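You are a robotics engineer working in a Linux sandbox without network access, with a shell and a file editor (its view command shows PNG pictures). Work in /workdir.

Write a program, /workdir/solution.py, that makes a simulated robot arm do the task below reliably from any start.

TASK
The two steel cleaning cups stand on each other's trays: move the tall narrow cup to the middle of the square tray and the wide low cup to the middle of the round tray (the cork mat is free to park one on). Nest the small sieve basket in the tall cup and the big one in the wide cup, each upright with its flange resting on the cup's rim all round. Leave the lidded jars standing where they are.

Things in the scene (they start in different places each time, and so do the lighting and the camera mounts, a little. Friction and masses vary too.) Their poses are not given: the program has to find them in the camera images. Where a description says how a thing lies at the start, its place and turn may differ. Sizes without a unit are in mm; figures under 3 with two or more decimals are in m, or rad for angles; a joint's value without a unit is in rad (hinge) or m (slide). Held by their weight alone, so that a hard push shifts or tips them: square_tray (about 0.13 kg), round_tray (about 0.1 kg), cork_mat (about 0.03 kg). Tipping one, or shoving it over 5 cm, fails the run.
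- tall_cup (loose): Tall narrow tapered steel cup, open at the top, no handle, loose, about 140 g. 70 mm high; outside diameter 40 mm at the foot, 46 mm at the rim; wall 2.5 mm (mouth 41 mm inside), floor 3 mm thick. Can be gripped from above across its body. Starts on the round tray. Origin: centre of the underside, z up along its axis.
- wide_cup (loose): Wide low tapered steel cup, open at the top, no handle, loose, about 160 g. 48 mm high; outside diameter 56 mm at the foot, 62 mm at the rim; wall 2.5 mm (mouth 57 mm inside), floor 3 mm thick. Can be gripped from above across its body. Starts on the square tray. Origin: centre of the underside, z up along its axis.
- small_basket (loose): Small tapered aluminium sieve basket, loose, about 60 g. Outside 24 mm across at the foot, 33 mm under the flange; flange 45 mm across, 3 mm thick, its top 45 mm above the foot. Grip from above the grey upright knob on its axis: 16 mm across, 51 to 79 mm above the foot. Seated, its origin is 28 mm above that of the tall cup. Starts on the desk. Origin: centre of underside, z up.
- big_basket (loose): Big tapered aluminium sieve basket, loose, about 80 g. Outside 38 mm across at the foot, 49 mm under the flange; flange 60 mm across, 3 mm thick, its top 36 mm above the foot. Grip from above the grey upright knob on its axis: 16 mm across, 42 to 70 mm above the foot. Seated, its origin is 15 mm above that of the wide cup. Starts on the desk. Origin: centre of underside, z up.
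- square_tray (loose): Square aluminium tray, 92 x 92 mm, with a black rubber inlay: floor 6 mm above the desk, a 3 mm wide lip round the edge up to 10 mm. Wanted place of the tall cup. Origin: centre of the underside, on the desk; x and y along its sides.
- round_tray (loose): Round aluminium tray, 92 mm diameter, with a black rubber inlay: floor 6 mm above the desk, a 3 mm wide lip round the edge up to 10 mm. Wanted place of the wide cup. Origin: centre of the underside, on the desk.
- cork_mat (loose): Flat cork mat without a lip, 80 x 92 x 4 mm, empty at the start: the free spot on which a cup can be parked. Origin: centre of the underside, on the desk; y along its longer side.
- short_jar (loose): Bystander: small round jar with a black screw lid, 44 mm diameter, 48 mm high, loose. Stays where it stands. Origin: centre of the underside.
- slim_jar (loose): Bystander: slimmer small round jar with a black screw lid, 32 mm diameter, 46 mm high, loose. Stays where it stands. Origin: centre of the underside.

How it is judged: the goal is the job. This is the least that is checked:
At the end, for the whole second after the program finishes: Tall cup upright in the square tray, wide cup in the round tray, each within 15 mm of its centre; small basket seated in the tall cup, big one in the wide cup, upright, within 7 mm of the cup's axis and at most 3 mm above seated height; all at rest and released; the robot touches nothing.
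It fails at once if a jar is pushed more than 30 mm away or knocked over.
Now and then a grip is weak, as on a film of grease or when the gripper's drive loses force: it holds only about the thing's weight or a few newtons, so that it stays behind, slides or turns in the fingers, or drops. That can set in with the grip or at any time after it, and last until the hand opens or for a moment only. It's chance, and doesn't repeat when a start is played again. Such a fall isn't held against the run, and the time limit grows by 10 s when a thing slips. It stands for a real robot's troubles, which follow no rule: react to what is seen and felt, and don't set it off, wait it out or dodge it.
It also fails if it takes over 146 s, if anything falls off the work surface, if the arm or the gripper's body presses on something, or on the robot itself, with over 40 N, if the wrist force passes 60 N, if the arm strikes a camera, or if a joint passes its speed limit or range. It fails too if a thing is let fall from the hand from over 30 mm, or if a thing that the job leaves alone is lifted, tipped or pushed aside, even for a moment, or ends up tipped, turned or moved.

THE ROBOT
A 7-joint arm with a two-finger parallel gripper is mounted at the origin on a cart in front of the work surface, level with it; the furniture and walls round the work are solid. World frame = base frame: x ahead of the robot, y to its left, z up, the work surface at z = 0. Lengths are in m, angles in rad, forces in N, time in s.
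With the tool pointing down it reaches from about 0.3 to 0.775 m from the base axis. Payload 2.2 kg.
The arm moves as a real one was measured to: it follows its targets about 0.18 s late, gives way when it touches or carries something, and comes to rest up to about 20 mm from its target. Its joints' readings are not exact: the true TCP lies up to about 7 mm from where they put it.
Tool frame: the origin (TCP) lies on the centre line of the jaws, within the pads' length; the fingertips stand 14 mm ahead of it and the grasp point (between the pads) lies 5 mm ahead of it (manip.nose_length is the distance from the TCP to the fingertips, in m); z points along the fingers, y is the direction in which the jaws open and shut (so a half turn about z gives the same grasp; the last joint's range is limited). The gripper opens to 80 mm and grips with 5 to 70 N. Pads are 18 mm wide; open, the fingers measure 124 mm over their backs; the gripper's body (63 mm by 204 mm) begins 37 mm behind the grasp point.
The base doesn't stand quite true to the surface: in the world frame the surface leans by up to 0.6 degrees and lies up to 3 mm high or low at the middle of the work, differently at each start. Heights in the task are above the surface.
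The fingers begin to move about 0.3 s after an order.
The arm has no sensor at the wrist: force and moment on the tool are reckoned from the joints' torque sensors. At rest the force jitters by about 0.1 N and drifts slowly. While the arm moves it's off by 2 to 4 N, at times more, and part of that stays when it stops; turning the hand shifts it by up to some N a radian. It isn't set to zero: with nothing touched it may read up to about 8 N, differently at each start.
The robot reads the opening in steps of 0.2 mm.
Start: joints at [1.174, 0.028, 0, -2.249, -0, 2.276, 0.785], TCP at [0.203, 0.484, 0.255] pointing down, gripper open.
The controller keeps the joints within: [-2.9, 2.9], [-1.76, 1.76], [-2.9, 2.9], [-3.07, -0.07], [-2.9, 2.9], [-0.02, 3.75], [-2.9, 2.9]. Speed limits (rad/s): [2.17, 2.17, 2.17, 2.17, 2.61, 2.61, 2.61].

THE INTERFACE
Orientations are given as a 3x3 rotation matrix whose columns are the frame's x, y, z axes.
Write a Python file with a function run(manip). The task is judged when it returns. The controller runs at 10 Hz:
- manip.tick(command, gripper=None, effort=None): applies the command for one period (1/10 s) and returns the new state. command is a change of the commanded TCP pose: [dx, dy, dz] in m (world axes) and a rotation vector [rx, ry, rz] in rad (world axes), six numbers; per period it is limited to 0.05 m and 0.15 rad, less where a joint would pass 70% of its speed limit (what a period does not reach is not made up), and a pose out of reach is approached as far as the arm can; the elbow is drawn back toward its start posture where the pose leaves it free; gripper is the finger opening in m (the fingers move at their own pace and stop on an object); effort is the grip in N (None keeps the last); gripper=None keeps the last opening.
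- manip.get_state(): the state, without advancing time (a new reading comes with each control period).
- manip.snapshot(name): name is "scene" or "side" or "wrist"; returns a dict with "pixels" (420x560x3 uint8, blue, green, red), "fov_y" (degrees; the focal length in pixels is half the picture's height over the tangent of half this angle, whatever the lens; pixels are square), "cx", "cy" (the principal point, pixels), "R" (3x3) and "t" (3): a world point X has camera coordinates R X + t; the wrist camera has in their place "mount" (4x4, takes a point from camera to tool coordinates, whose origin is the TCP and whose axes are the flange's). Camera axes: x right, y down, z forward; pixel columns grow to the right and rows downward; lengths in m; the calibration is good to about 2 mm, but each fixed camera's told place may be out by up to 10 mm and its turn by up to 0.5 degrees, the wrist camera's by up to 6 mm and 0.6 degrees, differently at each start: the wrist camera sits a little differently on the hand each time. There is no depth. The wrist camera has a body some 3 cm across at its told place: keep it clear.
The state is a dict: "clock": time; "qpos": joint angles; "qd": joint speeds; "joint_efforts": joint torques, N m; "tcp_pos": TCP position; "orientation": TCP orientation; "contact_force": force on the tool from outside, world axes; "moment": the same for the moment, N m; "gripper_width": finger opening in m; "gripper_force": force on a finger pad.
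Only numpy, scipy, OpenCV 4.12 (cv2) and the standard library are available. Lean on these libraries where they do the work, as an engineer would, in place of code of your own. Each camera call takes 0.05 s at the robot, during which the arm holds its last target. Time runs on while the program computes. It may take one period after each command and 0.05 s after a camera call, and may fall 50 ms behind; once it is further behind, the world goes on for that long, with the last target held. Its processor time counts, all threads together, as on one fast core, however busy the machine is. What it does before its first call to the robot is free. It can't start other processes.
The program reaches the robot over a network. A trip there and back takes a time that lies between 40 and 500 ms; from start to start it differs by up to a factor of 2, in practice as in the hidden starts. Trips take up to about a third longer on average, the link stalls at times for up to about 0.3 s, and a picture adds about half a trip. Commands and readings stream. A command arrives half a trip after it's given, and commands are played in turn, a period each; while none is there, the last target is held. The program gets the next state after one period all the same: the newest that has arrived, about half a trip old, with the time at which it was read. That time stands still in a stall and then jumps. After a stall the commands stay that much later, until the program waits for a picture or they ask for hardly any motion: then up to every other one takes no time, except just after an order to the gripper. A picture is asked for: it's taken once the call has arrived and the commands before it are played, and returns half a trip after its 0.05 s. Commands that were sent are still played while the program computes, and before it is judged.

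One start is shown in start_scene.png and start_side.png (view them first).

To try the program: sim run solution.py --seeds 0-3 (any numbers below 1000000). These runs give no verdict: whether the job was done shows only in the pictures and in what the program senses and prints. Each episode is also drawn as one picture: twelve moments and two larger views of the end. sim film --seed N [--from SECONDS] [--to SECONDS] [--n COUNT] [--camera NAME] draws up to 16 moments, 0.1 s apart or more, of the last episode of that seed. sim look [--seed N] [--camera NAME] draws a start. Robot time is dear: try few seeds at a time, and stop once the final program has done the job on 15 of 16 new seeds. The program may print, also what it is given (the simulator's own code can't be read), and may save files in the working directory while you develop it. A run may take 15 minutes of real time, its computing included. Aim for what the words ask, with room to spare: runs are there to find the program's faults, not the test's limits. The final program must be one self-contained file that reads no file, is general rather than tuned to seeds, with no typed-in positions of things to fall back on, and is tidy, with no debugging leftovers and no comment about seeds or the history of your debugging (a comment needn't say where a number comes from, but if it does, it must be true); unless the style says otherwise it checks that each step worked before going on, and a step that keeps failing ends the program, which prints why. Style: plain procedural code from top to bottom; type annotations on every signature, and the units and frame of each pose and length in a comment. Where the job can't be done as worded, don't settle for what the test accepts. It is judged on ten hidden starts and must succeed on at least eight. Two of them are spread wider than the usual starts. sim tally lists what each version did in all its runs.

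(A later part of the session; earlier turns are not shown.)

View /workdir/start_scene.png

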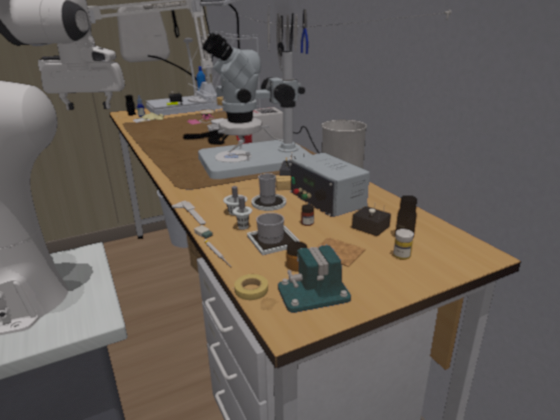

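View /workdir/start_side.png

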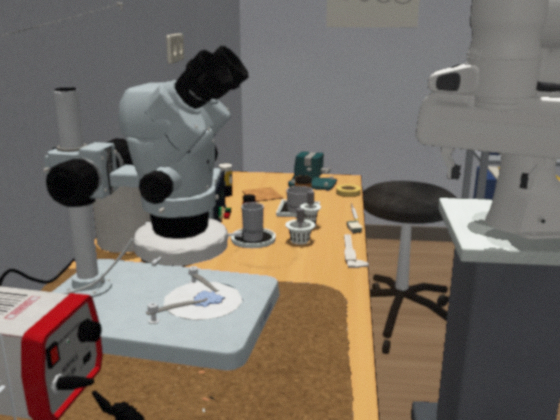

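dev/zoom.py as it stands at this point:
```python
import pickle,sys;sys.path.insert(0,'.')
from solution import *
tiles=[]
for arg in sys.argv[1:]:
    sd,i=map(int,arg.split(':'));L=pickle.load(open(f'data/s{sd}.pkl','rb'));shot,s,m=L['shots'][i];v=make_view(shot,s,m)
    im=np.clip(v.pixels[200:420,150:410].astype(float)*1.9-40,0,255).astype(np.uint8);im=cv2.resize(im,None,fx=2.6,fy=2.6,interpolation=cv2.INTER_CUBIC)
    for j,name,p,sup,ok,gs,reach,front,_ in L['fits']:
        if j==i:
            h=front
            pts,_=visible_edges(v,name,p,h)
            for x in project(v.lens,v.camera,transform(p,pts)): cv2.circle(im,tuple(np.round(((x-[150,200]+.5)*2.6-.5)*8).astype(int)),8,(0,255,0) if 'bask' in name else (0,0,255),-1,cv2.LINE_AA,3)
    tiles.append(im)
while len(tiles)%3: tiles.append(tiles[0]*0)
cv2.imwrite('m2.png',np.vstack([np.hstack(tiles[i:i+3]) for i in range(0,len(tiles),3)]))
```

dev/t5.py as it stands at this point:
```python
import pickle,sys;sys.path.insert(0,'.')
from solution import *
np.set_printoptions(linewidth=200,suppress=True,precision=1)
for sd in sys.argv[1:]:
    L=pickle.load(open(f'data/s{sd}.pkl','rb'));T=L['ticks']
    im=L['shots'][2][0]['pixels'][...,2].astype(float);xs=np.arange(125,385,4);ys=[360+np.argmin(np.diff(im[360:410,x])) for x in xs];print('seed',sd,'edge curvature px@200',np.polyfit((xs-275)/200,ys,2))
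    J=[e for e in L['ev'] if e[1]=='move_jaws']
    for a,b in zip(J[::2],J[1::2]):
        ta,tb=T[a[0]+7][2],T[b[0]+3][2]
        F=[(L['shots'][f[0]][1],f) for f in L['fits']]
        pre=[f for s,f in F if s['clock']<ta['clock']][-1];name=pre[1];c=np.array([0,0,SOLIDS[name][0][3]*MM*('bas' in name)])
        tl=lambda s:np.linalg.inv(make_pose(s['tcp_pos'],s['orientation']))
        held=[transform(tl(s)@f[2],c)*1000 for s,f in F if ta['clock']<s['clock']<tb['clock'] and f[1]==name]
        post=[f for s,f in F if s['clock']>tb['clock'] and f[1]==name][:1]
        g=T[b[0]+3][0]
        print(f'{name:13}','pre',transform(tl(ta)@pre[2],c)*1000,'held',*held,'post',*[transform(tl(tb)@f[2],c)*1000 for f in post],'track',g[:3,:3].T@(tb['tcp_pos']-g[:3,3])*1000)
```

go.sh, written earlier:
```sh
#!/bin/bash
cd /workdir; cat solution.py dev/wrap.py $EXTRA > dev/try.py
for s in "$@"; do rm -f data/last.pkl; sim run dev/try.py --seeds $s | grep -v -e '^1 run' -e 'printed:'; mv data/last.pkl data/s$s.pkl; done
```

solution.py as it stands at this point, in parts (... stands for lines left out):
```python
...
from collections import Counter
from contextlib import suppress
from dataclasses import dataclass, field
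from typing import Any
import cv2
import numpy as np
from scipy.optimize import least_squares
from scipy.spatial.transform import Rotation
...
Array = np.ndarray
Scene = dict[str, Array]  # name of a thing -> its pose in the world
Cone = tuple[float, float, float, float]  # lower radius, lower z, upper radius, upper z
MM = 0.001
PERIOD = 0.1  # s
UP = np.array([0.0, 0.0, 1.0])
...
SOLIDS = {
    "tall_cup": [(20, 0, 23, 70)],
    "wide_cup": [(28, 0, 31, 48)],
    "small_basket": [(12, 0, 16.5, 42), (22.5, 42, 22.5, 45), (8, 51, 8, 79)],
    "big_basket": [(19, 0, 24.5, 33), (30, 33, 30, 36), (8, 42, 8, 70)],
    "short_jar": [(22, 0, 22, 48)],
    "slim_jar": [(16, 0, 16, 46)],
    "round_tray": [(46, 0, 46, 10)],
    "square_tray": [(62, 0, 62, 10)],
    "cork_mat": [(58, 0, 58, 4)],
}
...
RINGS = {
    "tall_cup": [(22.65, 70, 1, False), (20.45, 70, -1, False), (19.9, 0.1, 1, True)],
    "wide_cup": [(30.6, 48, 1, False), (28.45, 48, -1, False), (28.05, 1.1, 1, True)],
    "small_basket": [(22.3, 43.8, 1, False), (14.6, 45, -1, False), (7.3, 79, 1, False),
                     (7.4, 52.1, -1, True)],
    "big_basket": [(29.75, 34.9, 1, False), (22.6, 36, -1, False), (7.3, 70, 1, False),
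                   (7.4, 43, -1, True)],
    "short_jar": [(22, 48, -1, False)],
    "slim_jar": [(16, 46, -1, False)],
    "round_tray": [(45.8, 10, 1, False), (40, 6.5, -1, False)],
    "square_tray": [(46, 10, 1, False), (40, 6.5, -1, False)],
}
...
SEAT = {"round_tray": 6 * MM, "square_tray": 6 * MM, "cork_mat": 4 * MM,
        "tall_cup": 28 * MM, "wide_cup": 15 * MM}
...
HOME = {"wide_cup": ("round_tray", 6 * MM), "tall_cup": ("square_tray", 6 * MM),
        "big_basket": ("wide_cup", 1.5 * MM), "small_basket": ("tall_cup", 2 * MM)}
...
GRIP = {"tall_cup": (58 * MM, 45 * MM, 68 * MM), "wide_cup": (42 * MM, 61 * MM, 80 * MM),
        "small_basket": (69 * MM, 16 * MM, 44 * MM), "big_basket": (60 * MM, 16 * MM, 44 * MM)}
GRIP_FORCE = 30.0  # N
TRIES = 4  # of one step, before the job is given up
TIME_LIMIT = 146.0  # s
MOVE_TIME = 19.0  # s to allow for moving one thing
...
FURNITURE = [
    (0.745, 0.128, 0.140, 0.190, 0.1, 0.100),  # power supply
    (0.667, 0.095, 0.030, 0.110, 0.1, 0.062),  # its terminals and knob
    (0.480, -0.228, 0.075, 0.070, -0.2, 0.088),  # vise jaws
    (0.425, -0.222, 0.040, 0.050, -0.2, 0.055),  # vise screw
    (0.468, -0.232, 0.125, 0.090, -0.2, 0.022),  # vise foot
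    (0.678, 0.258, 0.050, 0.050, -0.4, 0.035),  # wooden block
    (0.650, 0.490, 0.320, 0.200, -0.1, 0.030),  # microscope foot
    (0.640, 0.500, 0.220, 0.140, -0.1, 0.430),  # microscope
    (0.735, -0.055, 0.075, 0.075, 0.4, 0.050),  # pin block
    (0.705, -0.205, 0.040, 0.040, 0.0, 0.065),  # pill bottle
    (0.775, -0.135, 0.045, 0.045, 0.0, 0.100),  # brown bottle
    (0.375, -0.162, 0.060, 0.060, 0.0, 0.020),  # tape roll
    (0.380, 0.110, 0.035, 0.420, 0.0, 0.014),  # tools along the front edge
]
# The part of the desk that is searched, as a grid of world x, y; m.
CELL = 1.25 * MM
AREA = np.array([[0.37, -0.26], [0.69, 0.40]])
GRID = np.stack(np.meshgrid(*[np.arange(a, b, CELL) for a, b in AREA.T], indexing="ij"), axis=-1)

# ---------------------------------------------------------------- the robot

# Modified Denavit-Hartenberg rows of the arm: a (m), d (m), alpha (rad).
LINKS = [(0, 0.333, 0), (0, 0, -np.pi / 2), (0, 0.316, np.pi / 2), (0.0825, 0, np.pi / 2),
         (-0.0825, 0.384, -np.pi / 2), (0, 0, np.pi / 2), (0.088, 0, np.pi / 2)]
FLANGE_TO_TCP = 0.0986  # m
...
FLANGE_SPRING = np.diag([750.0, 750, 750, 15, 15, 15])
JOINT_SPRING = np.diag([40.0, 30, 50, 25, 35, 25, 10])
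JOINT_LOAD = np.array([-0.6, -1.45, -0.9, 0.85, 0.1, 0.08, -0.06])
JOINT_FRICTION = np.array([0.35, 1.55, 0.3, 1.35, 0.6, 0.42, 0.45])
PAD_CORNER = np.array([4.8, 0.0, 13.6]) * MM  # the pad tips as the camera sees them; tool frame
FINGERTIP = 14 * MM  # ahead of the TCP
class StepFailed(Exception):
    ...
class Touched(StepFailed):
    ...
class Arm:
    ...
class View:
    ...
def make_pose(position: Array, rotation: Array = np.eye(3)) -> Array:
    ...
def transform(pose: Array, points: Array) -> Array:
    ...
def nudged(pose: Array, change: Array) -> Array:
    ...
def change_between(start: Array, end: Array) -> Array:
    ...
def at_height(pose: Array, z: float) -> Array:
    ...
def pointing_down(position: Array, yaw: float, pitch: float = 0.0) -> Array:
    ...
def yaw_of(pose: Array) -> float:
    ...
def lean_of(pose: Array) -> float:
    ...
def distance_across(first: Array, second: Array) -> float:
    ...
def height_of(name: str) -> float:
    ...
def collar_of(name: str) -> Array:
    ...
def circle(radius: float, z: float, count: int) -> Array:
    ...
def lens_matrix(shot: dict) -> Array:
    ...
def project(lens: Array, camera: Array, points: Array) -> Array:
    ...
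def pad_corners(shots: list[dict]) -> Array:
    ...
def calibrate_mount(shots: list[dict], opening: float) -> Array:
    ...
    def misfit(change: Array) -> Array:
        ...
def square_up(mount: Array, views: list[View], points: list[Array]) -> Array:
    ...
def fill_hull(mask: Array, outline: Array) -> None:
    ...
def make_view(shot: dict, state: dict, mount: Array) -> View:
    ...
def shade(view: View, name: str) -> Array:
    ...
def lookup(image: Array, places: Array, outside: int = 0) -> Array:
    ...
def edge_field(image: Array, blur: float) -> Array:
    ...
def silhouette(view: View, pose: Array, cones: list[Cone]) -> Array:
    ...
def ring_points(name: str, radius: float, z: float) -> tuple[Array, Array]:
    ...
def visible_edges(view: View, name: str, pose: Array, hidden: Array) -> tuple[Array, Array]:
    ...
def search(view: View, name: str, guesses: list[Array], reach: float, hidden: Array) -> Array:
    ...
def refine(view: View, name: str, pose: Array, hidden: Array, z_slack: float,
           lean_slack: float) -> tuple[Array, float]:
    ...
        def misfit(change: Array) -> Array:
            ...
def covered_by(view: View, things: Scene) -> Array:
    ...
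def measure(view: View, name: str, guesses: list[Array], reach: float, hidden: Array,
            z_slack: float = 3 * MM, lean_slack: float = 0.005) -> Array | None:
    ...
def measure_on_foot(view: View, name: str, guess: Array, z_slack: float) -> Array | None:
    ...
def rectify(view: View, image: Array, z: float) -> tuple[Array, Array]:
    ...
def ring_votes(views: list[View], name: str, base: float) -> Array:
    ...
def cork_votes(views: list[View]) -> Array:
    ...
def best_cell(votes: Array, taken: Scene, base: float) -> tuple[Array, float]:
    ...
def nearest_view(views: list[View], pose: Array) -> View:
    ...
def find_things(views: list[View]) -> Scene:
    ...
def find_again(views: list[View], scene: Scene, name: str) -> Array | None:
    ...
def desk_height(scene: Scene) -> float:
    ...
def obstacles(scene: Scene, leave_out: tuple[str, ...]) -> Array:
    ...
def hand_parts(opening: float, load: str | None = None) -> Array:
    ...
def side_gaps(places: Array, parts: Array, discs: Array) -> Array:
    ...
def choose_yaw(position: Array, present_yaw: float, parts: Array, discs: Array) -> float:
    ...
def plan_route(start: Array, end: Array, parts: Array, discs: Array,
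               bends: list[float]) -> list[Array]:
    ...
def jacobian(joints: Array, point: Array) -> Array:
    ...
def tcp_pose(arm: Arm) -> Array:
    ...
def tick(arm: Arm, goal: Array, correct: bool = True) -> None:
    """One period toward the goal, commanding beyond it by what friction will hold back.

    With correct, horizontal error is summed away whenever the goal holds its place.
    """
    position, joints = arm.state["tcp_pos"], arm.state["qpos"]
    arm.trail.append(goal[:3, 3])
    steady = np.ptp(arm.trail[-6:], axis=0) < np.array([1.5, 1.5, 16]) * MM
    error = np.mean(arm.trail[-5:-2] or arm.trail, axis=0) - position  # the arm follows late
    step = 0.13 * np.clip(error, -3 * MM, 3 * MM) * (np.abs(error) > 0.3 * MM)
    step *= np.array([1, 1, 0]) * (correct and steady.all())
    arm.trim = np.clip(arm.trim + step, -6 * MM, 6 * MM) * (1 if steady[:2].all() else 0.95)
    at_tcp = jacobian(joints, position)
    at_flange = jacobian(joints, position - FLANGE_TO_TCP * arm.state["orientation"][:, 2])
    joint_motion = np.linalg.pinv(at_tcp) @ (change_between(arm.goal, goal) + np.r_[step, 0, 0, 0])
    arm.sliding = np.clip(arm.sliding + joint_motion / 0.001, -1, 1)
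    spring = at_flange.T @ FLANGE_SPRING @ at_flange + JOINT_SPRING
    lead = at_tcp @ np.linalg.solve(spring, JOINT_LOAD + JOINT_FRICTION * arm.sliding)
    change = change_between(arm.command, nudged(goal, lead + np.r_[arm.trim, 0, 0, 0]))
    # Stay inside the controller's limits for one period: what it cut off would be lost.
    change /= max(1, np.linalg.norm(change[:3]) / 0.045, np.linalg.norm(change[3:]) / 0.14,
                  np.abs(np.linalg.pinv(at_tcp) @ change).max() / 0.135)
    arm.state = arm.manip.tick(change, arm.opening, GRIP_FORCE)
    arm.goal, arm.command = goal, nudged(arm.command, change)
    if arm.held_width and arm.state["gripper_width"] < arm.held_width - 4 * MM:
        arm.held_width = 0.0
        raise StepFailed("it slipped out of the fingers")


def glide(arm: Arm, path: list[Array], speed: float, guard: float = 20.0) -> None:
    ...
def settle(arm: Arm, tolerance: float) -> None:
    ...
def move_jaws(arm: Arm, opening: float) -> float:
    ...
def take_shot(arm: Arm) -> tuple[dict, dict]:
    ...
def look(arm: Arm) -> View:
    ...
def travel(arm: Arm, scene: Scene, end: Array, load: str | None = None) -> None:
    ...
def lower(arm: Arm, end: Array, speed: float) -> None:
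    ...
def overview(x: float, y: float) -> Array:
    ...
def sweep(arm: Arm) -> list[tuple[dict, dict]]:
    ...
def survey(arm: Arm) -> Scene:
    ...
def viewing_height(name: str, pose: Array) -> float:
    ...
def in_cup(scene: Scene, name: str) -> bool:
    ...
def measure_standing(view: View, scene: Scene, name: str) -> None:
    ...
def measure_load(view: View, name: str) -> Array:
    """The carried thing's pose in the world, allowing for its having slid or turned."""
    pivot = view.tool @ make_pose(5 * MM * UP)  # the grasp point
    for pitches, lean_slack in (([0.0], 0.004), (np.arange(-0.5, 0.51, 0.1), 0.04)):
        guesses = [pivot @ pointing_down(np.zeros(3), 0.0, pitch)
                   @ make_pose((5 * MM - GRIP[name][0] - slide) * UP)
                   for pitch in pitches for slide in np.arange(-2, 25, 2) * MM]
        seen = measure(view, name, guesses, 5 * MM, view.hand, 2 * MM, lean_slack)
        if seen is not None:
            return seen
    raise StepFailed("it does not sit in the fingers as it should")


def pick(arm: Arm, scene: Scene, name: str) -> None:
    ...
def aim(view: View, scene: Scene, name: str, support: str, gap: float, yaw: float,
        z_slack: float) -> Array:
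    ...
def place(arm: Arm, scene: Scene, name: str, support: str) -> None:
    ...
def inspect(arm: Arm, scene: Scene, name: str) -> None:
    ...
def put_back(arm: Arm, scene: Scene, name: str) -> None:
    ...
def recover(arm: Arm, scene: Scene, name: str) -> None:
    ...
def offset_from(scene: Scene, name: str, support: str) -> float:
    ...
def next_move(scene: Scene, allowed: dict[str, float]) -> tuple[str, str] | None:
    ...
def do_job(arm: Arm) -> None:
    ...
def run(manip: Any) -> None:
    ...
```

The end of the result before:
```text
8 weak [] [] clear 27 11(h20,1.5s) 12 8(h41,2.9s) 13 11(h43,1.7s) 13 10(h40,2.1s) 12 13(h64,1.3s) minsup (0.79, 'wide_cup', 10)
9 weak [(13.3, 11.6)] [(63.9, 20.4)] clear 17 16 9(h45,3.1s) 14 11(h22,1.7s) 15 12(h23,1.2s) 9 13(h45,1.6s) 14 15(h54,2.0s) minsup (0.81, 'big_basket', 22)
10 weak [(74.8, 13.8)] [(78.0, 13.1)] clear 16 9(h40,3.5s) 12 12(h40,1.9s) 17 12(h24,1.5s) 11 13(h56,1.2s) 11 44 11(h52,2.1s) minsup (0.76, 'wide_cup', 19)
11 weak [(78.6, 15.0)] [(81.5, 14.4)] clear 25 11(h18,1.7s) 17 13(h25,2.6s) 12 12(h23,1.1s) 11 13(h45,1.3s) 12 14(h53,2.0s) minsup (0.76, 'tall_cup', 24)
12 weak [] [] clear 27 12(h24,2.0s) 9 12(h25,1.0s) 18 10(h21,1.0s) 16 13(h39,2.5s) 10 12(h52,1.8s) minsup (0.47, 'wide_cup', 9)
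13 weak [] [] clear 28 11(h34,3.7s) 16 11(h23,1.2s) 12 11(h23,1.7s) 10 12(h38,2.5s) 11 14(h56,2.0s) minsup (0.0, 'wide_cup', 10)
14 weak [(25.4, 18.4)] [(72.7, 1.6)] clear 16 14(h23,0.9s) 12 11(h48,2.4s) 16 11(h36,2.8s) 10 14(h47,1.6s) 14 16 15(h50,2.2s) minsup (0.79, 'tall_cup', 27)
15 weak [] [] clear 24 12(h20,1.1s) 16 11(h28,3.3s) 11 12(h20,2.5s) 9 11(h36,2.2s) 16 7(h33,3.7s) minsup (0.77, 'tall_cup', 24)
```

```bash
cd /workdir; python3 dev/show.py 11 78 82 | cut -c1-160 | awk 'NR%3==0'; python3 dev/show.py 12 | grep -E '^(8|9|10|11) '; python3 dev/show.py 13 | grep -E '^(8|9|10|11) '; sed -i 's/(0,255,0) if .bask. in name else (0,0,255)/(0,255,0) if ok else (0,0,255)/' dev/zoom.py; python3 dev/zoom.py 12:9 12:10 13:9 13:10 8:10 14:10
```

View /workdir/m2.png

```text
78.20 [582.6 -56.1 145.5] err [ 0.4  0.  11.4] [ 0.2 -0.1 -0.1] trim [ 0.1 -1.6  0. ] F [-3.8  2.5 -1.8] w 15.2 f 29.8
78.50 [582.6 -56.1 132.3] err [-0.5 -0.6 13.3] [ 0.2 -0.2 -0.2] trim [ 0.1 -1.6  0. ] F [-3.8  3.1 -2.2] w 15.2 f 29.8
78.80 [582.6 -56.1 121.2] err [-0.6 -0.8 10.8] [ 0.2 -0.2 -0.2] trim [ 0.1 -1.6  0. ] F [-4.7  2.9 -2.1] w 15.6 f 14.4
79.10 [582.6 -56.1 116.6] err [-0.7 -1.1  4.3] [ 0.2 -0.1 -0.2] trim [ 0.2 -1.3  0. ] F [-2.8  2.2 -1.8] w 15.6 f 14.4
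79.30 [582.6 -56.1 116.6] err [-1.1 -1.1  0. ] [ 0.2 -0.1 -0.3] trim [ 0.4 -1.   0. ] F [-3.3  3.2 -2.2] w 15.6 f 14.4
79.92 [582.6 -56.1 116.4] err [-0.1 -1.  -0.7] [ 0.2 -0.1 -0.2] trim [ 0.8 -0.6  0. ] F [-2.9  3.6 -1.8] w 15.6 f 14.4
80.22 [583.4 -56.1 113.6] err [-0.6 -0.8  1.7] [ 0.2 -0.1 -0.2] trim [ 0.8 -0.2  0. ] F [-3.1  3.3 -1.4] w 15.6 f 14.4
80.53 [583.5 -56.2 109.1] err [-0.5 -0.3  4. ] [ 0.2  0.1 -0.2] trim [0.9 0.1 0. ] F [-3.5  3.1 -2.2] w 15.6 f 14.4
80.83 [583.5 -56.2 104.9] err [-0.4 -0.   3.6] [ 0.2  0.2 -0.1] trim [1.1 0.1 0. ] F [-4.2  3.3 -2. ] w 15.6 f 14.4
81.12 [583.5 -56.2 103.1] err [-0.2  0.1  1.2] [ 0.2  0.2 -0.1] trim [1.3 0.1 0. ] F [-4.8  2.6 -1. ] w 15.6 f 14.4
81.42 [583.5 -56.2 103.1] err [ 0.   0.1 -0. ] [ 0.2  0.2 -0.1] trim [1.3 0.1 0. ] F [-5.1  2.6 -0.3] w 15.6 f 14.4
81.62 [583.5 -56.2 103.1] err [ 0.3  0.  -0.1] [ 0.2  0.2 -0.1] trim [1.3 0.1 0. ] F [-5.4  2.4 -0.7] w 15.6 f 14.4
81.92 [583.5 -56.2 103.1] err [ 0.3  0.  -0.1] [ 0.2  0.2 -0.1] trim [1.3 0.1 0. ] F [-5.3  2.5 -0.6] w 15.6 f 14.4
24 79.7 small_basket [580.9 -56.4  45. ] lean [ 0.  -0.5] sup 0.92 n 80 tool [-0.8 -0.6 70.7] yaw -0.00
8 23.9 wide_cup [499.4 123.4   7.3] lean [-0.6  0.4] sup 0.90 n 185 tool [-1.3 -1.1 92.8] yaw 0.14
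9 27.8 wide_cup [498.2 122.8  23. ] lean [-0.2  0.2] sup 0.47 n 71 tool [-0.1  0.2 42. ] yaw 0.14
9 27.8 wide_cup [497.8 122.8  22.3] lean [-1.   0.4] sup 0.88 n 72 tool [-0.5  0.2 42.8] yaw 0.14
10 30.3 wide_cup [559.6   4.9  28.9] lean [-0.   0.2] sup 0.49 n 72 tool [-0.1  0.2 41.8] yaw 0.00
10 30.3 wide_cup [559.3   4.9  28. ] lean [-0.7  0.5] sup 0.88 n 72 tool [-0.4  0.3 42.6] yaw 0.00
10 30.3 round_tray [559.9   3.5   1.9] lean [-0.2  0.2] sup 0.97 n 101 tool [ 0.1  1.5 68.7] yaw 0.00
11 35.7 wide_cup [561.4   3.4   8.3] lean [-0.5  0.5] sup 0.89 n 183 tool [ 1.6  0.9 90.3] yaw 0.00
8 27.4 wide_cup [569.4  75.5   6.8] lean [-0.4  0.6] sup 0.91 n 185 tool [-1.   2.4 91.2] yaw -0.56
9 31.3 wide_cup [568.9  74.8  23.8] lean [0.1 0.6] sup 0.75 n 71 tool [ 0.9  0.4 39.3] yaw -0.56
10 33.8 wide_cup [548.6 -76.3  26.8] lean [0.3 0.1] sup 0.00 n 70 tool [-0.1  0.3 40. ] yaw -0.56
10 33.8 wide_cup [548.3 -76.3  25.1] lean [-0.3  1.1] sup 1.00 n 71 tool [-0.2  0.4 41.7] yaw -0.56
10 33.8 round_tray [546.8 -74.3  -0.1] lean [-0.   0.3] sup 0.94 n 99 tool [-2.6 -0.6 66.9] yaw -0.56
11 39.1 wide_cup [548.4 -74.1   6.4] lean [-0.2  0.6] sup 0.90 n 184 tool [ 1.9  0.  90.3] yaw -0.56
```

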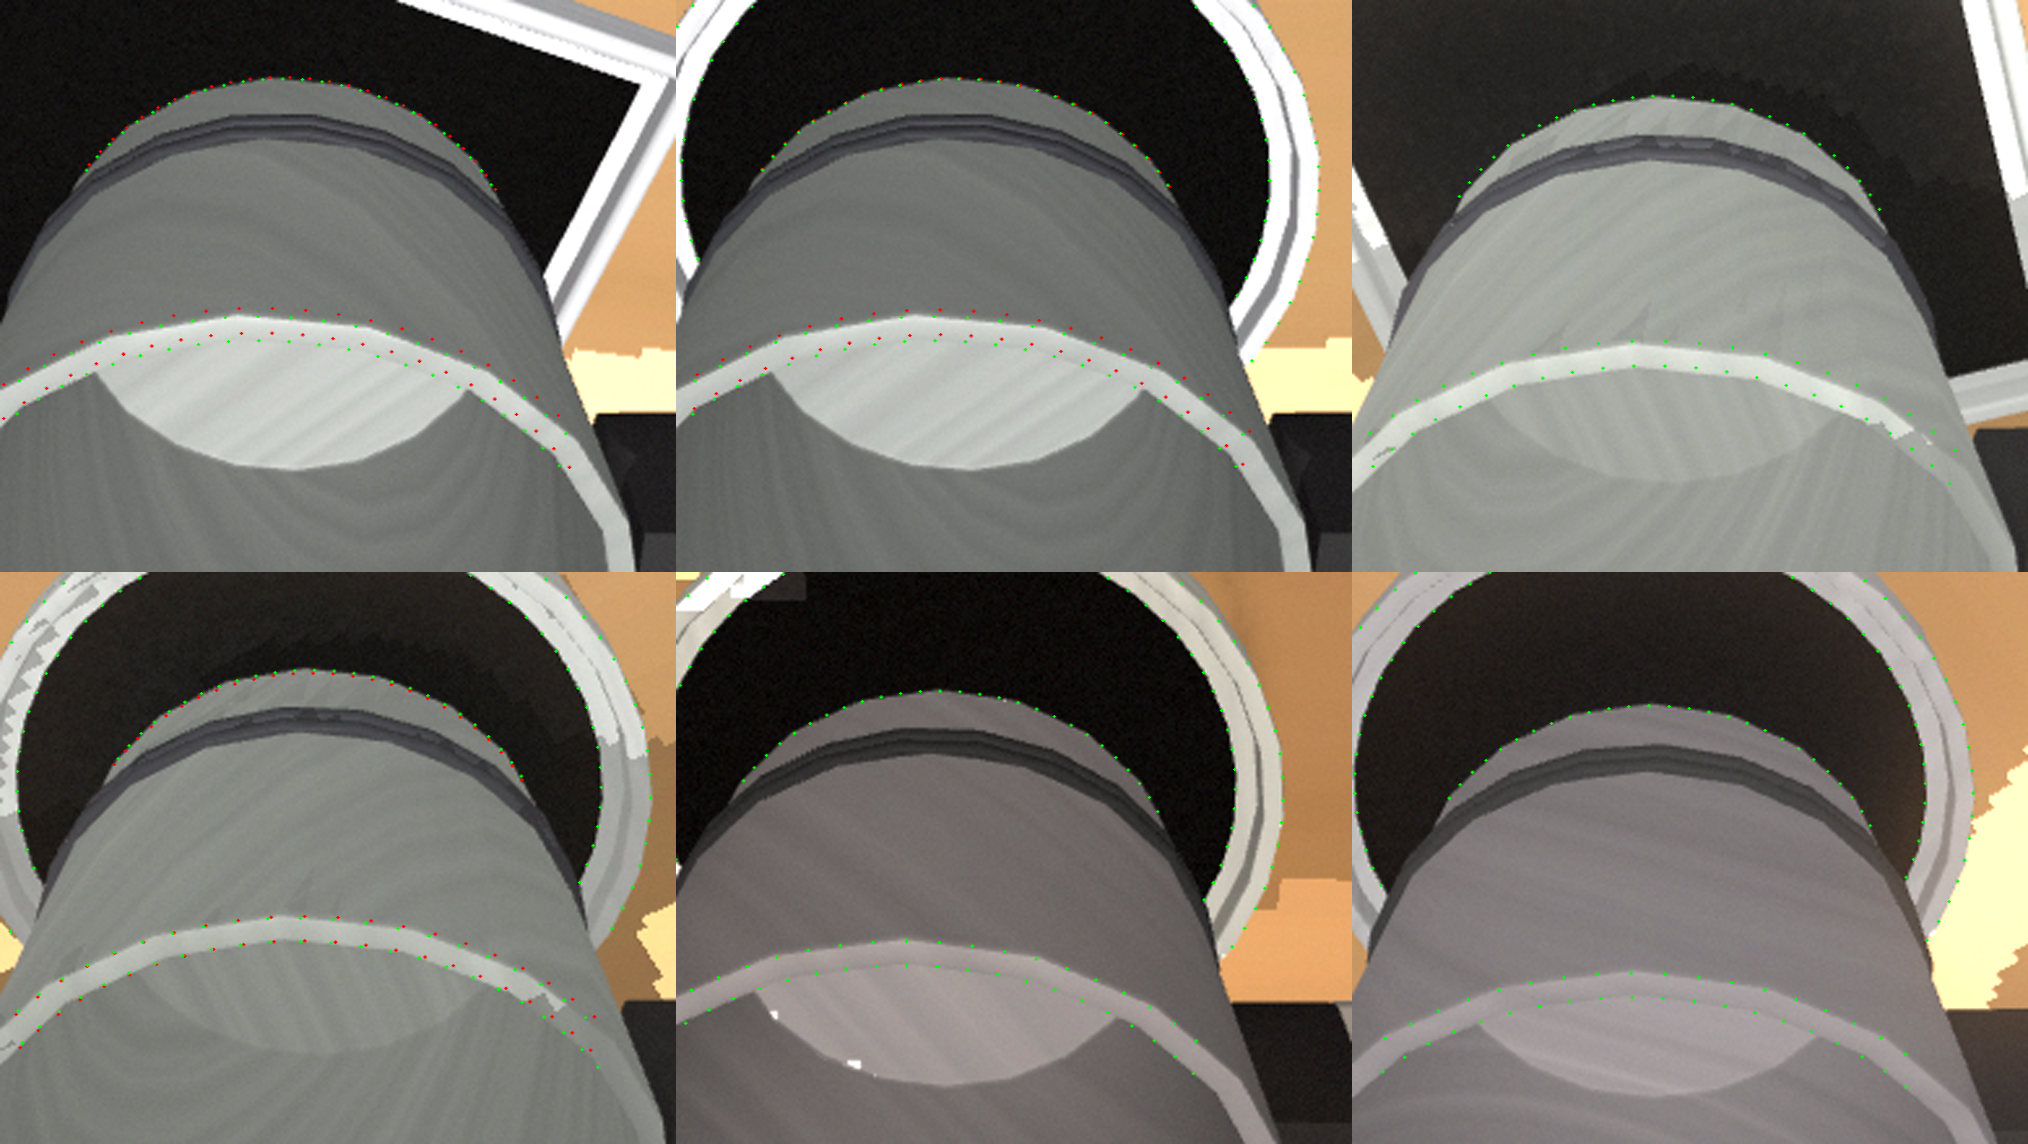

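```bash
cd /workdir; cat > dev/t8.py <<'E'
import pickle,sys,time;sys.path.insert(0,'.')
from solution import *
np.set_printoptions(linewidth=200,suppress=True,precision=1)
V=[]
for sd in range(2,16):
    L=pickle.load(open(f'data/s{sd}.pkl','rb'))
    for i,n in sorted({(f[0],f[1]) for f in L['fits'] if f[6]<.006 and f[0]>3}):
        if 'cup' in n: V.append((sd,i,n,make_view(*L['shots'][i])))
for step,zs,ls in ((2,2,.004),(1,2,.004),(2,2,.02),(1,2,.02),(1.5,2,.01)):
    R=[];t=time.process_time()
    for sd,i,n,v in V:
        g=[v.tool@pointing_down(np.zeros(3),0)@make_pose((-GRIP[n][0]-s)*UP) for s in np.arange(-3,25,step)*MM]
        p=search(v,n,g,.005,v.hand);p,s=refine(v,n,p,v.hand,zs*MM,ls);q=np.linalg.inv(v.tool)@p
        R.append((s,q[0,3]*1000,(q[2,3]-GRIP[n][0])*1000,np.degrees(q[0,2])))
    R=np.array(R);print(step,zs,ls,np.round(np.sort(R[:,0])[:6]*100),R.mean(0),R.std(0),np.abs(R).max(0),(time.process_time()-t)/len(V))
E
python3 dev/t8.py
```

```text
2 2 0.004 [31. 46. 57. 59. 64. 66.] [ 0.9 -0.5 -1.1 -0.1] [0.1 1.  1.6 0.1] [1.  3.1 6.1 0.3] 0.13676814909523807
1 2 0.004 [ 0. 31. 48. 50. 61. 61.] [ 0.9 -0.5 -1.1 -0.1] [0.2 1.  1.5 0.1] [1.  3.  6.1 0.3] 0.1968437541904762
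2 2 0.02 [75. 77. 80. 80. 80. 81.] [ 0.9 -0.8 -0.6 -0.3] [0.1 0.8 1.2 0.4] [1.  3.3 4.9 1.2] 0.10880999386904765
1 2 0.02 [73. 77. 79. 80. 80. 80.] [ 0.9 -0.8 -0.5 -0.3] [0.1 0.8 1.2 0.4] [1.  3.2 4.9 1.2] 0.1946623103452381
1.5 2 0.01 [77. 77. 79. 79. 80. 80.] [ 0.9 -0.7 -0.7 -0.2] [0.1 0.8 1.3 0.3] [1.  3.1 5.3 0.9] 0.16028999354761903
```

```bash
cd /workdir; python3 - <<'E'
s=open('solution.py').read()
a='''    for pitches, lean_slack in (([0.0], 0.004), (np.arange(-0.5, 0.51, 0.1), 0.04)):
'''
assert s.count(a)==1
s=s.replace(a,'''    level_slack = 0.02 if name.endswith("cup") else 0.004  # rad; a flange alone says little of lean
    for pitches, lean_slack in (([0.0], level_slack), (np.arange(-0.5, 0.51, 0.1), 0.04)):
''')
open('solution.py','w').write(s)
t=open('dev/t8.py').read()
t=t.replace("((2,2,.004),(1,2,.004),(2,2,.02),(1,2,.02),(1.5,2,.01))","((2,2,.02),)")+"    for (sd,i,n,v),r in zip(V,R):\n        if abs(r[2])>2.2: print(sd,i,n,r)\n"
open('dev/t8.py','w').write(t)
E
python3 dev/t8.py; sed -n '/^# -* the steps of the job/,$p' solution.py
```

```text
2 2 0.02 [75. 77. 80. 80. 80. 81.] [ 0.9 -0.8 -0.6 -0.3] [0.1 0.8 1.2 0.4] [1.  3.3 4.9 1.2] 0.08705485320238095
8 9 wide_cup [ 0.8 -0.8 -4.   0.2]
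8 10 wide_cup [ 0.8 -0.8 -4.   0.2]
9 16 tall_cup [ 1.  -2.4 -2.4 -0.3]
9 17 tall_cup [ 1.  -2.3 -2.6 -0.3]
14 9 wide_cup [ 0.8 -0.6 -4.6 -0.6]
14 10 wide_cup [ 0.8 -0.5 -4.9 -0.6]
# ---------------------------------------------------------------- the steps of the job

def overview(x: float, y: float) -> Array:
    """The TCP pose from which the camera looks down on the desk around this world x, y."""
    return pointing_down(np.array([x - 0.04, y, 0.28]), 0.0, 0.33)


def sweep(arm: Arm) -> list[tuple[dict, dict]]:
    """Pictures of the whole work area, with the arm's state at each."""
    shots = []
    for y in (0.23, 0.08, -0.07):  # m, world
        glide(arm, [overview(0.52, y)], 0.3)
        settle(arm, 10 * MM)
        shots.append(take_shot(arm))
    return shots


def survey(arm: Arm) -> Scene:
    """Calibrate the wrist camera and find everything."""
    pictures = [take_shot(arm)[0]]
    for attempt in range(TRIES):
        shots = sweep(arm)
        pictures += [shot for shot, _ in shots]
        try:
            arm.mount = calibrate_mount(pictures, arm.state["gripper_width"])
            return find_things([make_view(shot, state, arm.mount) for shot, state in shots])
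        except StepFailed as failure:
            print(f"Survey: {failure}")
    raise StepFailed("the survey keeps failing")


def viewing_height(name: str, pose: Array) -> float:
    """World z for the TCP from which a thing right below is seen whole."""
    return pose[2, 3] + height_of(name) + (30 if name.endswith("basket") else 42) * MM


def in_cup(scene: Scene, name: str) -> bool:
    """Whether this is a basket that sits in its cup, however far off the middle."""
    cup = HOME[name][0]
    return cup.endswith("cup") and offset_from(scene, name, cup) < 7 * MM


def measure_standing(view: View, scene: Scene, name: str) -> None:
    """Bring the pose of a cup or basket below the hand up to date."""
    seen = None
    if in_cup(scene, name):
        # The cup gives the height; its rim is masked, as it could be taken for the flange's.
        cup = HOME[name][0]
        guess = make_pose(transform(scene[cup], collar_of(cup)) - collar_of(name))
        radius, z = SOLIDS[name][1][2:]
        rim = silhouette(view, scene[cup], [(radius + 3, height_of(cup) / MM) * 2])
        inside = silhouette(view, guess, [(radius - 4, z) * 2, SOLIDS[name][2]])
        seen = measure(view, name, [guess], 7 * MM, view.hand | (rim > inside), 0.2 * MM)
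    if seen is None:
        seen = measure_on_foot(view, name, scene[name], 3 * MM)
    if seen is None:
        raise StepFailed("it is not where it should be")
    scene[name] = seen


def measure_load(view: View, name: str) -> Array:
    """The carried thing's pose in the world, allowing for its having slid or turned."""
    pivot = view.tool @ make_pose(5 * MM * UP)  # the grasp point
    level_slack = 0.02 if name.endswith("cup") else 0.004  # rad; a flange alone says little of lean
    for pitches, lean_slack in (([0.0], level_slack), (np.arange(-0.5, 0.51, 0.1), 0.04)):
        guesses = [pivot @ pointing_down(np.zeros(3), 0.0, pitch)
                   @ make_pose((5 * MM - GRIP[name][0] - slide) * UP)
                   for pitch in pitches for slide in np.arange(-2, 25, 2) * MM]
        seen = measure(view, name, guesses, 5 * MM, view.hand, 2 * MM, lean_slack)
        if seen is not None:
            return seen
    raise StepFailed("it does not sit in the fingers as it should")


def pick(arm: Arm, scene: Scene, name: str) -> None:
    """Grip the thing from above, lift it a little and see that it has come along."""
    grip_height, width, opening = GRIP[name]
    yaw = choose_yaw(transform(scene[name], grip_height * UP), yaw_of(arm.goal),
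                     hand_parts(opening), obstacles(scene, (name,)))
    arm.opening = opening
    above = pointing_down(transform(scene[name], grip_height * UP), yaw)
    travel(arm, scene, at_height(above, viewing_height(name, scene[name])))
    measure_standing(look(arm), scene, name)
    grasp = pointing_down(transform(scene[name], grip_height * UP), yaw)
    lower(arm, grasp, 0.07)
    settle(arm, 1.5 * MM)
    closed = move_jaws(arm, 0.0)
    if abs(closed - width) > 4 * MM:
        raise StepFailed(f"the jaws closed to {closed / MM:.0f} mm")
    arm.held_width = closed
    glide(arm, [at_height(grasp, grasp[2, 3] + 18 * MM)], 0.06)
    view = look(arm)
    if arm.state["gripper_force"] < GRIP_FORCE / 2:
        raise StepFailed("the grip is weak")
    if view.tool[2, 3] - measure_load(view, name)[2, 3] > grip_height + 6 * MM:
        raise StepFailed("it slid in the fingers")


def aim(view: View, scene: Scene, name: str, support: str, gap: float, yaw: float,
        z_slack: float) -> Array:
    """The TCP pose that holds the load upright, gap (m) above its seat on the support."""
    load = measure_load(view, name)
    if support in RINGS:
        hidden = covered_by(view, {name: load})
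        seen = measure(view, support, [scene[support]], 10 * MM, hidden, z_slack, z_slack)
        if seen is None:
            raise StepFailed(f"the {support} is not where it was")
        scene[support] = seen
    neck = collar_of(name) * support.endswith("cup")  # the point that rests on the support
    in_hand = np.linalg.inv(view.tool) @ load
    pitch = np.arctan2(in_hand[0, 2], -in_hand[2, 2])
    turn = pointing_down(np.zeros(3), yaw, pitch if abs(pitch) > 0.06 else 0.0)[:3, :3]
    target = transform(scene[support], (SEAT[support] + gap) * UP + neck)
    return make_pose(target - turn @ transform(in_hand, neck), turn)


def place(arm: Arm, scene: Scene, name: str, support: str) -> None:
    """Set the carried thing down in the middle of the support, and let go."""
    grip_height, _, opening = GRIP[name]
    centre = scene[support][:3, 3]
    yaw = choose_yaw(centre + (SEAT[support] + grip_height) * UP, yaw_of(arm.goal),
                     hand_parts(opening), obstacles(scene, (name, support)))
    hover = height_of(support) + 18 * MM + grip_height  # TCP above the support's origin; m
    travel(arm, scene, pointing_down(centre + hover * UP, yaw), name)
    if support.endswith("cup"):
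        high = look(arm)
        lower(arm, aim(high, scene, name, support, 14 * MM, yaw, 3 * MM), 0.05)
        rims = [transform(scene[support], collar_of(support))]
        low = look(arm)
        aim(low, scene, name, support, 0.0, yaw, 0.1 * MM)
        rims.append(transform(scene[support], collar_of(support)))
        arm.mount = square_up(arm.mount, [high, low], rims)
        low.camera = low.tool @ arm.mount
        end = aim(low, scene, name, support, 0.0, yaw, 0.1 * MM)
    else:
        end = aim(look(arm), scene, name, support, -1 * MM, yaw, 3 * MM)
    try:
        lower(arm, end, 0.018)
        settle(arm, (0.6 if support.endswith("cup") else 2) * MM)
    except Touched:
        if arm.goal[2, 3] > end[2, 3] + 8 * MM:
            raise
    scene[name] = scene[support] @ make_pose(SEAT[support] * UP)
    move_jaws(arm, opening)


def inspect(arm: Arm, scene: Scene, name: str) -> None:
    """Draw the open hand up from the thing and see where the thing has come to stand."""
    glide(arm, [at_height(arm.goal, viewing_height(name, scene[name]))], 0.12)
    measure_standing(look(arm), scene, name)


def put_back(arm: Arm, scene: Scene, name: str) -> None:
    """Stand the thing in the hand where it was taken from."""
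    grasp = pointing_down(transform(scene[name], GRIP[name][0] * UP), yaw_of(arm.goal))
    if distance_across(arm.goal, grasp) > 10 * MM:
        yaw = choose_yaw(grasp[:3, 3], yaw_of(grasp), hand_parts(GRIP[name][2]),
                         obstacles(scene, (name,)))
        grasp = pointing_down(grasp[:3, 3], yaw)
        travel(arm, scene, at_height(grasp, grasp[2, 3] + 25 * MM), name)
    lower(arm, grasp, 0.03)
    settle(arm, 3 * MM)


def recover(arm: Arm, scene: Scene, name: str) -> None:
    """Empty the hand after a failed step, rise, and find the thing and its neighbours again."""
    if arm.held_width:
        try:
            put_back(arm, scene, name)
        except StepFailed as failure:
            print(f"Putting the {name} back: {failure}")
    if arm.state["gripper_width"] > 8 * MM:
        move_jaws(arm, GRIP[name][2])
        if distance_across(arm.goal, scene[name]) < 10 * MM:
            with suppress(StepFailed):
                inspect(arm, scene, name)
                return
    glide(arm, [at_height(arm.goal, max(arm.goal[2, 3], 0.18))], 0.2)
    arm.opening = 0.08
    glide(arm, [overview(min(arm.goal[0, 3], 0.58), min(arm.goal[1, 3], 0.25))], 0.3)
    view = look(arm)
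    pose = find_again([view], scene, name)
    if pose is None:
        pose = find_again([make_view(*shot, arm.mount) for shot in sweep(arm)], scene, name)
    if pose is None:
        raise StepFailed(f"the {name} is not standing anywhere")
    scene[name] = pose
    for other in RINGS.keys() - {name}:
        seen = measure(view, other, [scene[other]], 20 * MM, view.hand)
        if seen is not None and distance_across(seen, scene[other]) > 6 * MM:
            scene[other] = seen


def offset_from(scene: Scene, name: str, support: str) -> float:
    """How far (m) the thing is off the support's axis; infinite if not level on or in it."""
    neck = collar_of(name) * support.endswith("cup")  # the point that rests on the support
    gap = transform(scene[name], neck) - transform(scene[support], SEAT[support] * UP + neck)
    if abs(gap[2]) > (2.5 if support.endswith("cup") else 6) * MM or lean_of(scene[name]) > 0.06:
        return np.inf
    return float(np.linalg.norm(gap[:2]))


def next_move(scene: Scene, allowed: dict[str, float]) -> tuple[str, str] | None:
    """The thing to move next and its support; None if all are within the allowed offsets (m)."""
    for name, (support, _) in HOME.items():
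        if offset_from(scene, name, support) <= allowed[name]:
            continue
        for basket in ("big_basket", "small_basket"):
            if HOME[basket][0] == name and in_cup(scene, basket):
                return basket, "cork_mat"
        if name == "wide_cup" and distance_across(scene["tall_cup"], scene[support]) < 70 * MM:
            return "tall_cup", "cork_mat"
        return name, support
    return None


def do_job(arm: Arm) -> None:
    scene = survey(arm)
    allowed = {name: tolerance for name, (_, tolerance) in HOME.items()}
    tries = Counter()
    while move := next_move(scene, allowed):
        name, support = move
        offset = offset_from(scene, name, support)
        to_do = sum(offset_from(scene, other, HOME[other][0]) > allowed[other] for other in HOME)
        late = arm.state["clock"] + to_do * MOVE_TIME > TIME_LIMIT
        if support == HOME[name][0] and offset < allowed[name] + 4 * MM and (late or tries[move] >= 3):
            print(f"The {name} stays {offset / MM:.1f} mm off the middle: out of time or tries")
            allowed[name] += 4 * MM
            continue
        if tries[move] == TRIES:
            raise StepFailed(f"moving the {name} to the {support} keeps failing")
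        tries[move] += 1
        try:
            pick(arm, scene, name)
            place(arm, scene, name, support)
            inspect(arm, scene, name)
            print(f"{name} to {support}: {offset_from(scene, name, support) / MM:.1f} mm off the middle")
        except StepFailed as failure:
            print(f"{name} to {support}: {failure}")
            recover(arm, scene, name)


def run(manip: Any) -> None:
    state = manip.get_state()
    start = make_pose(state["tcp_pos"], state["orientation"])
    try:
        do_job(Arm(manip, state, start, start))
        print("Done: both cups are on their trays with their baskets in them")
    except StepFailed as failure:
        print(f"Stopped: {failure}")
```

```bash
cd /workdir; python3 dev/t5.py 8 14 | grep wide; cat > dev/t9.py <<'E'
import pickle,sys;sys.path.insert(0,'.')
from solution import *
np.set_printoptions(linewidth=200,suppress=True,precision=0)
foot={'round_tray':.046,'square_tray':.055,'cork_mat':.05,'big_basket':.03,'small_basket':.0225,'short_jar':.022,'slim_jar':.016}
G=[];P={}
for sd in range(2,16):
    sc=[e for e in pickle.load(open(f'data/s{sd}.pkl','rb'))['ev'] if e[1]=='pick'][0][3]
    G.append(min(distance_across(sc[a],sc[b])-foot[a]-foot[b] for a in foot for b in foot if a<b))
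    for n,p in sc.items(): P.setdefault(n,[]).append(p[:2,3]*1000)
print(np.sort(G)*1000)
for n in P: print(n,np.min(P[n],0),np.max(P[n],0))
rng=np.random.default_rng(0);rooms=[]
def room(name,pos,sc,lo):
    parts=hand_parts(GRIP[name][2]);d=obstacles(sc,lo);y=np.linspace(-1.75,1.75,51);y=y[np.abs(np.pi/4+np.arctan2(pos[1],pos[0])-y)<2.65]
    return np.maximum(side_gaps(np.c_[np.tile(pos[:2],(len(y),1)),y],parts,d),pos[2]-parts[:,5:]-d[:,3]).min(axis=(1,2)).max()*1000
for k in range(300):
    sc={}
    for n,r in foot.items():
        while True:
            p=make_pose(np.r_[rng.uniform(.39+r,.66-r),rng.uniform(-.185+r,.37-r),0])
            if all(distance_across(p,q)>r+foot[m]+.008 for m,q in sc.items()): sc[n]=p;break
    up=lambda n,z:sc[n]@make_pose(z*UP)
    sc['tall_cup']=up('round_tray',.006);sc['wide_cup']=up('square_tray',.006);r=[]
    for n,s in (('tall_cup','cork_mat'),('wide_cup','round_tray'),('tall_cup','square_tray'),('big_basket','wide_cup'),('small_basket','tall_cup')):
        r.append(room(n,sc[n][:3,3]+GRIP[n][0]*UP,sc,(n,)));sc[n]=up(s,SEAT[s]);r.append(room(n,sc[n][:3,3]+GRIP[n][0]*UP,sc,(n,s)))
    rooms.append(r)
print(np.percentile(rooms,[0,1,5,50],axis=0))
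E
python3 dev/t9.py
```

```text
wide_cup      pre [-0.5  1.8 42.3] held [-1.1 -0.2 38.7] [-1.  -0.2 38.5] post [ 0.6  0.6 36.1] track [0.6 0.1 0.9]
wide_cup      pre [ 0.6  1.6 42. ] held [-0.2  0.3 36.2] [-0.1  0.3 35.9] post [-0.1  1.2 34.7] track [ 0.7  0.3 -0.5]
[-4. -2.  4. 13. 14. 15. 16. 19. 20. 20. 21. 22. 23. 32.]
tall_cup [ 473. -131.] [595. 257.]
wide_cup [ 461. -131.] [592. 264.]
big_basket [433. -34.] [544. 255.]
small_basket [ 419. -130.] [547. 260.]
round_tray [ 474. -130.] [596. 260.]
square_tray [ 455. -132.] [597. 266.]
short_jar [ 425. -243.] [640.  52.]
slim_jar [ 416. -244.] [624. -10.]
cork_mat [ 459. -119.] [606. 261.]
[[14. 10.  5.  4. 10. 17.  1. 19.  1. 35.]
 [17. 15.  5.  5. 15. 20.  4. 24.  1. 41.]
 [21. 19.  5.  5. 19. 21. 12. 28. 11. 44.]
 [36. 36. 24. 28. 36. 39. 32. 47. 33. 60.]]
```

```bash
cd /workdir; python3 dev/show.py 14 24.6 29 | cut -c1-150 | sed 's/trim \[[^]]*\]//' | awk 'NR<22 || NR%4==0'; python3 - <<'E'
import pickle
for sd in (7,8,14,15):
    L=pickle.load(open(f'/workdir/data/s{sd}.pkl','rb'));w=[(round(s['clock']),round(s['gripper_width']*1000,1)) for g,c,s,o,t in L['ticks'] if o==0 and s['gripper_force']>1 and s['gripper_width']>.055];print(sd,w[:6],w[10::12])
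E
```

```text
24.62 [567.8 -69.7  49.2] err [-0.4  1.2 -0.2] [ 0.1  0.1 -0.1]  F [ 1.5  1.7 -1.1] w 80.0 f 0.0
[('move_jaws', [0.0])]
24.72 [567.8 -69.7  49.2] err [-0.   1.   0.1] [ 0.1  0.1 -0.1]  F [ 1.7  1.9 -1.1] w 80.0 f 0.0
24.82 [567.8 -69.7  49.2] err [0.1 0.9 0.2] [ 0.1  0.  -0.1]  F [ 1.8  1.8 -1.4] w 80.0 f 0.0
24.91 [567.8 -69.7  49.2] err [0.2 0.9 0.2] [ 0.1  0.  -0.1]  F [ 1.8  1.9 -1. ] w 80.0 f 0.0
25.01 [567.8 -69.7  49.2] err [0.2 0.9 0.2] [ 0.2  0.  -0.2]  F [ 2.   2.2 -0.9] w 79.3 f 0.0
25.11 [567.8 -69.7  49.2] err [0.2 0.9 0.2] [ 0.2  0.  -0.2]  F [ 2.   2.2 -1.1] w 71.6 f 0.0
25.21 [567.8 -69.7  49.2] err [0.2 1.  0.2] [ 0.2  0.  -0.2]  F [ 1.6  2.3 -0.7] w 61.8 f 11.7
25.31 [567.8 -69.7  49.2] err [0.2 1.  0.2] [ 0.3  0.  -0.2]  F [ 1.8  2.1 -0.7] w 61.2 f 29.9
25.42 [567.8 -69.7  49.2] err [0.1 1.  0. ] [ 0.3  0.  -0.2]  F [ 2.1  1.9 -2.1] w 59.0 f 18.4
25.51 [567.8 -69.7  49.2] err [-0.2  1.1 -0.7] [ 0.3  0.1 -0.2]  F [ 1.4  2.5 -2.8] w 59.0 f 16.0
25.61 [567.8 -69.7  50.2] err [-0.6  1.2 -2.7] [ 0.3  0.2 -0.2]  F [ 1.5  2.3 -3. ] w 59.0 f 16.0
25.72 [567.8 -69.7  52.7] err [-0.8  1.3 -5.6] [ 0.4  0.2 -0.2]  F [ 1.4  2.2 -2.7] w 59.0 f 16.0
25.82 [567.8 -69.7  56.3] err [-0.7  1.2 -9. ] [ 0.4  0.2 -0.2]  F [ 0.8  2.2 -3.1] w 59.0 f 16.0
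25.92 [567.8 -69.7  60.1] err [ -0.2   1.1 -11.6] [ 0.4  0.1 -0.2]  F [ 1.6  2.5 -3.3] w 59.0 f 16.0
26.02 [567.8 -69.7  63.6] err [  0.8   0.9 -12.5] [ 0.3 -0.1 -0.2]  F [ 1.8  1.5 -2.7] w 59.0 f 16.0
26.12 [567.8 -69.7  66.2] err [  1.4   0.8 -11.5] [ 0.2 -0.3 -0. ]  F [ 2.   2.1 -2.2] w 59.0 f 16.0
26.22 [567.8 -69.7  67.2] err [ 1.6  0.7 -8.5] [ 0.2 -0.3  0.1]  F [ 3.   2.5 -2.3] w 59.0 f 16.0
[('look', [])]
26.31 [567.8 -69.7  67.2] err [ 1.6  0.7 -5.1] [ 0.1 -0.3  0.3]  F [ 2.8  1.5 -1.9] w 59.0 f 16.0
26.42 [567.8 -69.7  67.2] err [ 1.5  0.6 -2.4] [ 0.1 -0.3  0.4]  F [ 3.5  1.2 -2.1] w 59.0 f 16.0
26.71 [567.8 -69.7  67.2] err [-0.2 -0.3 -1.9] [ 0.  -0.3  0.4]  F [ 3.7  0.9 -2.1] w 59.0 f 16.0
27.25 [568.4 -67.7  68.8] err [-1.3 -2.7 -3.8] [-0.  -0.2 -0. ]  F [ 2.7  1.2 -2. ] w 59.0 f 16.0
27.65 [575.4 -43.8  76. ] err [ -6.3 -17.7  -9.7] [-0.  -0.  -3.4]  F [ 2.7  0.5 -1.7] w 59.0 f 16.0
28.05 [583.3 -10.8 105.5] err [ -5.2 -21.6 -23.5] [ 0.2  0.1 -4.8]  F [ 2.2  0.7 -1.7] w 59.0 f 16.0
28.45 [583.9  45.  105.5] err [  2.3 -35.   -2.7] [ 0.3 -0.1 -8.6]  F [ 2.   2.1 -2.7] w 59.0 f 16.0
28.84 [555.4  94.7 105.5] err [ 21.5 -27.4  -2.9] [ 0.3  0.1 -9.5]  F [ 2.6  0.9 -1.8] w 59.0 f 16.0
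7 [(28, 59.3), (29, 59.3), (29, 59.3), (29, 59.3), (29, 59.3), (29, 59.3)] [(29, 59.3), (31, 59.3), (32, 59.3), (33, 59.3), (35, 59.3), (36, 59.0)]
8 [(27, 60.5), (27, 59.3), (27, 58.8), (27, 58.8), (27, 58.8), (27, 58.8)] [(28, 58.8), (29, 58.8), (30, 58.8), (32, 58.8), (33, 58.8), (34, 58.8), (35, 58.8)]
14 [(25, 61.8), (25, 61.2), (25, 59.0), (26, 59.0), (26, 59.0), (26, 59.0)] [(26, 59.0), (28, 59.0), (29, 59.0), (30, 59.0), (31, 59.0), (33, 59.0), (34, 58.5)]
15 [(26, 60.2), (26, 60.0), (26, 60.0), (26, 60.0), (26, 60.0), (26, 60.0)] [(27, 60.0), (28, 60.0), (29, 60.0), (31, 60.0), (32, 60.0), (33, 60.0), (34, 60.0)]
```

```bash
cd /workdir; python3 - <<'E'
s=open('solution.py').read()
def rep(a,b):
    global s
    assert s.count(a)==1,(s.count(a),a); s=s.replace(a,b)
rep("np.arange(-2, 25, 2) * MM","np.arange(-12, 25, 2) * MM")
rep("arm.held_width - 4 * MM","arm.held_width - 6 * MM")
rep("AREA = np.array([[0.37, -0.26], [0.69, 0.40]])","AREA = np.array([[0.37, -0.29], [0.69, 0.40]])")
rep("(0.23, 0.08, -0.07)","(0.23, 0.07, -0.09)")
rep("for attempt in range(TRIES):","for _ in range(TRIES):")
rep("GRIP[name][0] * UP), yaw_of(arm.goal))\n    if distance_across","GRIP[name][0] * UP), yaw_of(arm.goal))\n    if distance_across")
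open('solution.py','w').write(s)
E
cat > dev/drop.py <<'E'
# forced drops: (thing, trigger) read from a file
_PLAN=[tuple(x.split(':')) for x in open('dev/plan.txt').read().split()];_D=dict(n=0)
_tick2=tick
def tick(arm,goal,*a,**k):
    ev=[e for e in _L['ev'] if e[1] in('pick','place','inspect','recover')]
    if _D['n']:
        _D['n']-=1
        if not _D['n']: arm.opening=0.0
    elif ev and ev[-1][1]=='place' and arm.held_width:
        name,sup=ev[-1][2][:2];sc=ev[-1][3];share=distance_across(goal,sc[name])/max(distance_across(sc[sup],sc[name]),1e-3)
        for p in _PLAN:
            if p[0]==name and share>float(p[1]):
                _PLAN.remove(p);_D['n']=4;arm.opening=arm.held_width+.006;print('FORCED DROP',name,round(arm.state['clock'],1),'foot z',round((goal[2,3]-GRIP[name][0])*1000));break
    return _tick2(arm,goal,*a,**k)
E
echo "tall_cup:0.3 big_basket:0.15" > dev/plan.txt; EXTRA=dev/drop.py dev/go.sh 12 | grep -v drawn; echo "wide_cup:0.45 small_basket:0.995" > dev/plan.txt; EXTRA=dev/drop.py dev/go.sh 15 | grep -v drawn
```

```text
seed 12: ran (137.58 s, 5.66 s of it while the program computed)
  peaks (forces smoothed over 0.04 s; joint_speed as a share of its limit): {'wrist_N': 5.0, 'joint_speed': 0.45}
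    FORCED DROP tall_cup 15.6 foot z 27
    tall_cup to cork_mat: it slipped out of the fingers
    wide_cup to round_tray: 1.7 mm off the middle
    tall_cup to square_tray: it does not sit in the fingers as it should
    tall_cup to square_tray: it does not sit in the fingers as it should
    tall_cup to square_tray: it does not sit in the fingers as it should
    tall_cup to square_tray: 1.1 mm off the middle
    FORCED DROP big_basket 85.0 foot z 26
    big_basket to wide_cup: it slipped out of the fingers
    big_basket to wide_cup: 2.6 mm off the middle
    big_basket to wide_cup: 0.3 mm off the middle
    small_basket to tall_cup: 0.7 mm off the middle
    Done: both cups are on their trays with their baskets in them
seed 15: ran (49.69 s, 1.11 s of it while the program computed)
  peaks (forces smoothed over 0.04 s; joint_speed as a share of its limit): {'wrist_N': 17.13, 'joint_speed': 0.51}
    tall_cup to cork_mat: 4.0 mm off the middle
    FORCED DROP wide_cup 30.3 foot z 26
    wide_cup to round_tray: it slipped out of the fingers
    wide_cup to round_tray: the hand ran into something
    wide_cup to round_tray: the hand ran into something
    wide_cup to round_tray: the hand ran into something
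    Stopped: moving the wide_cup to the round_tray keeps failing
```

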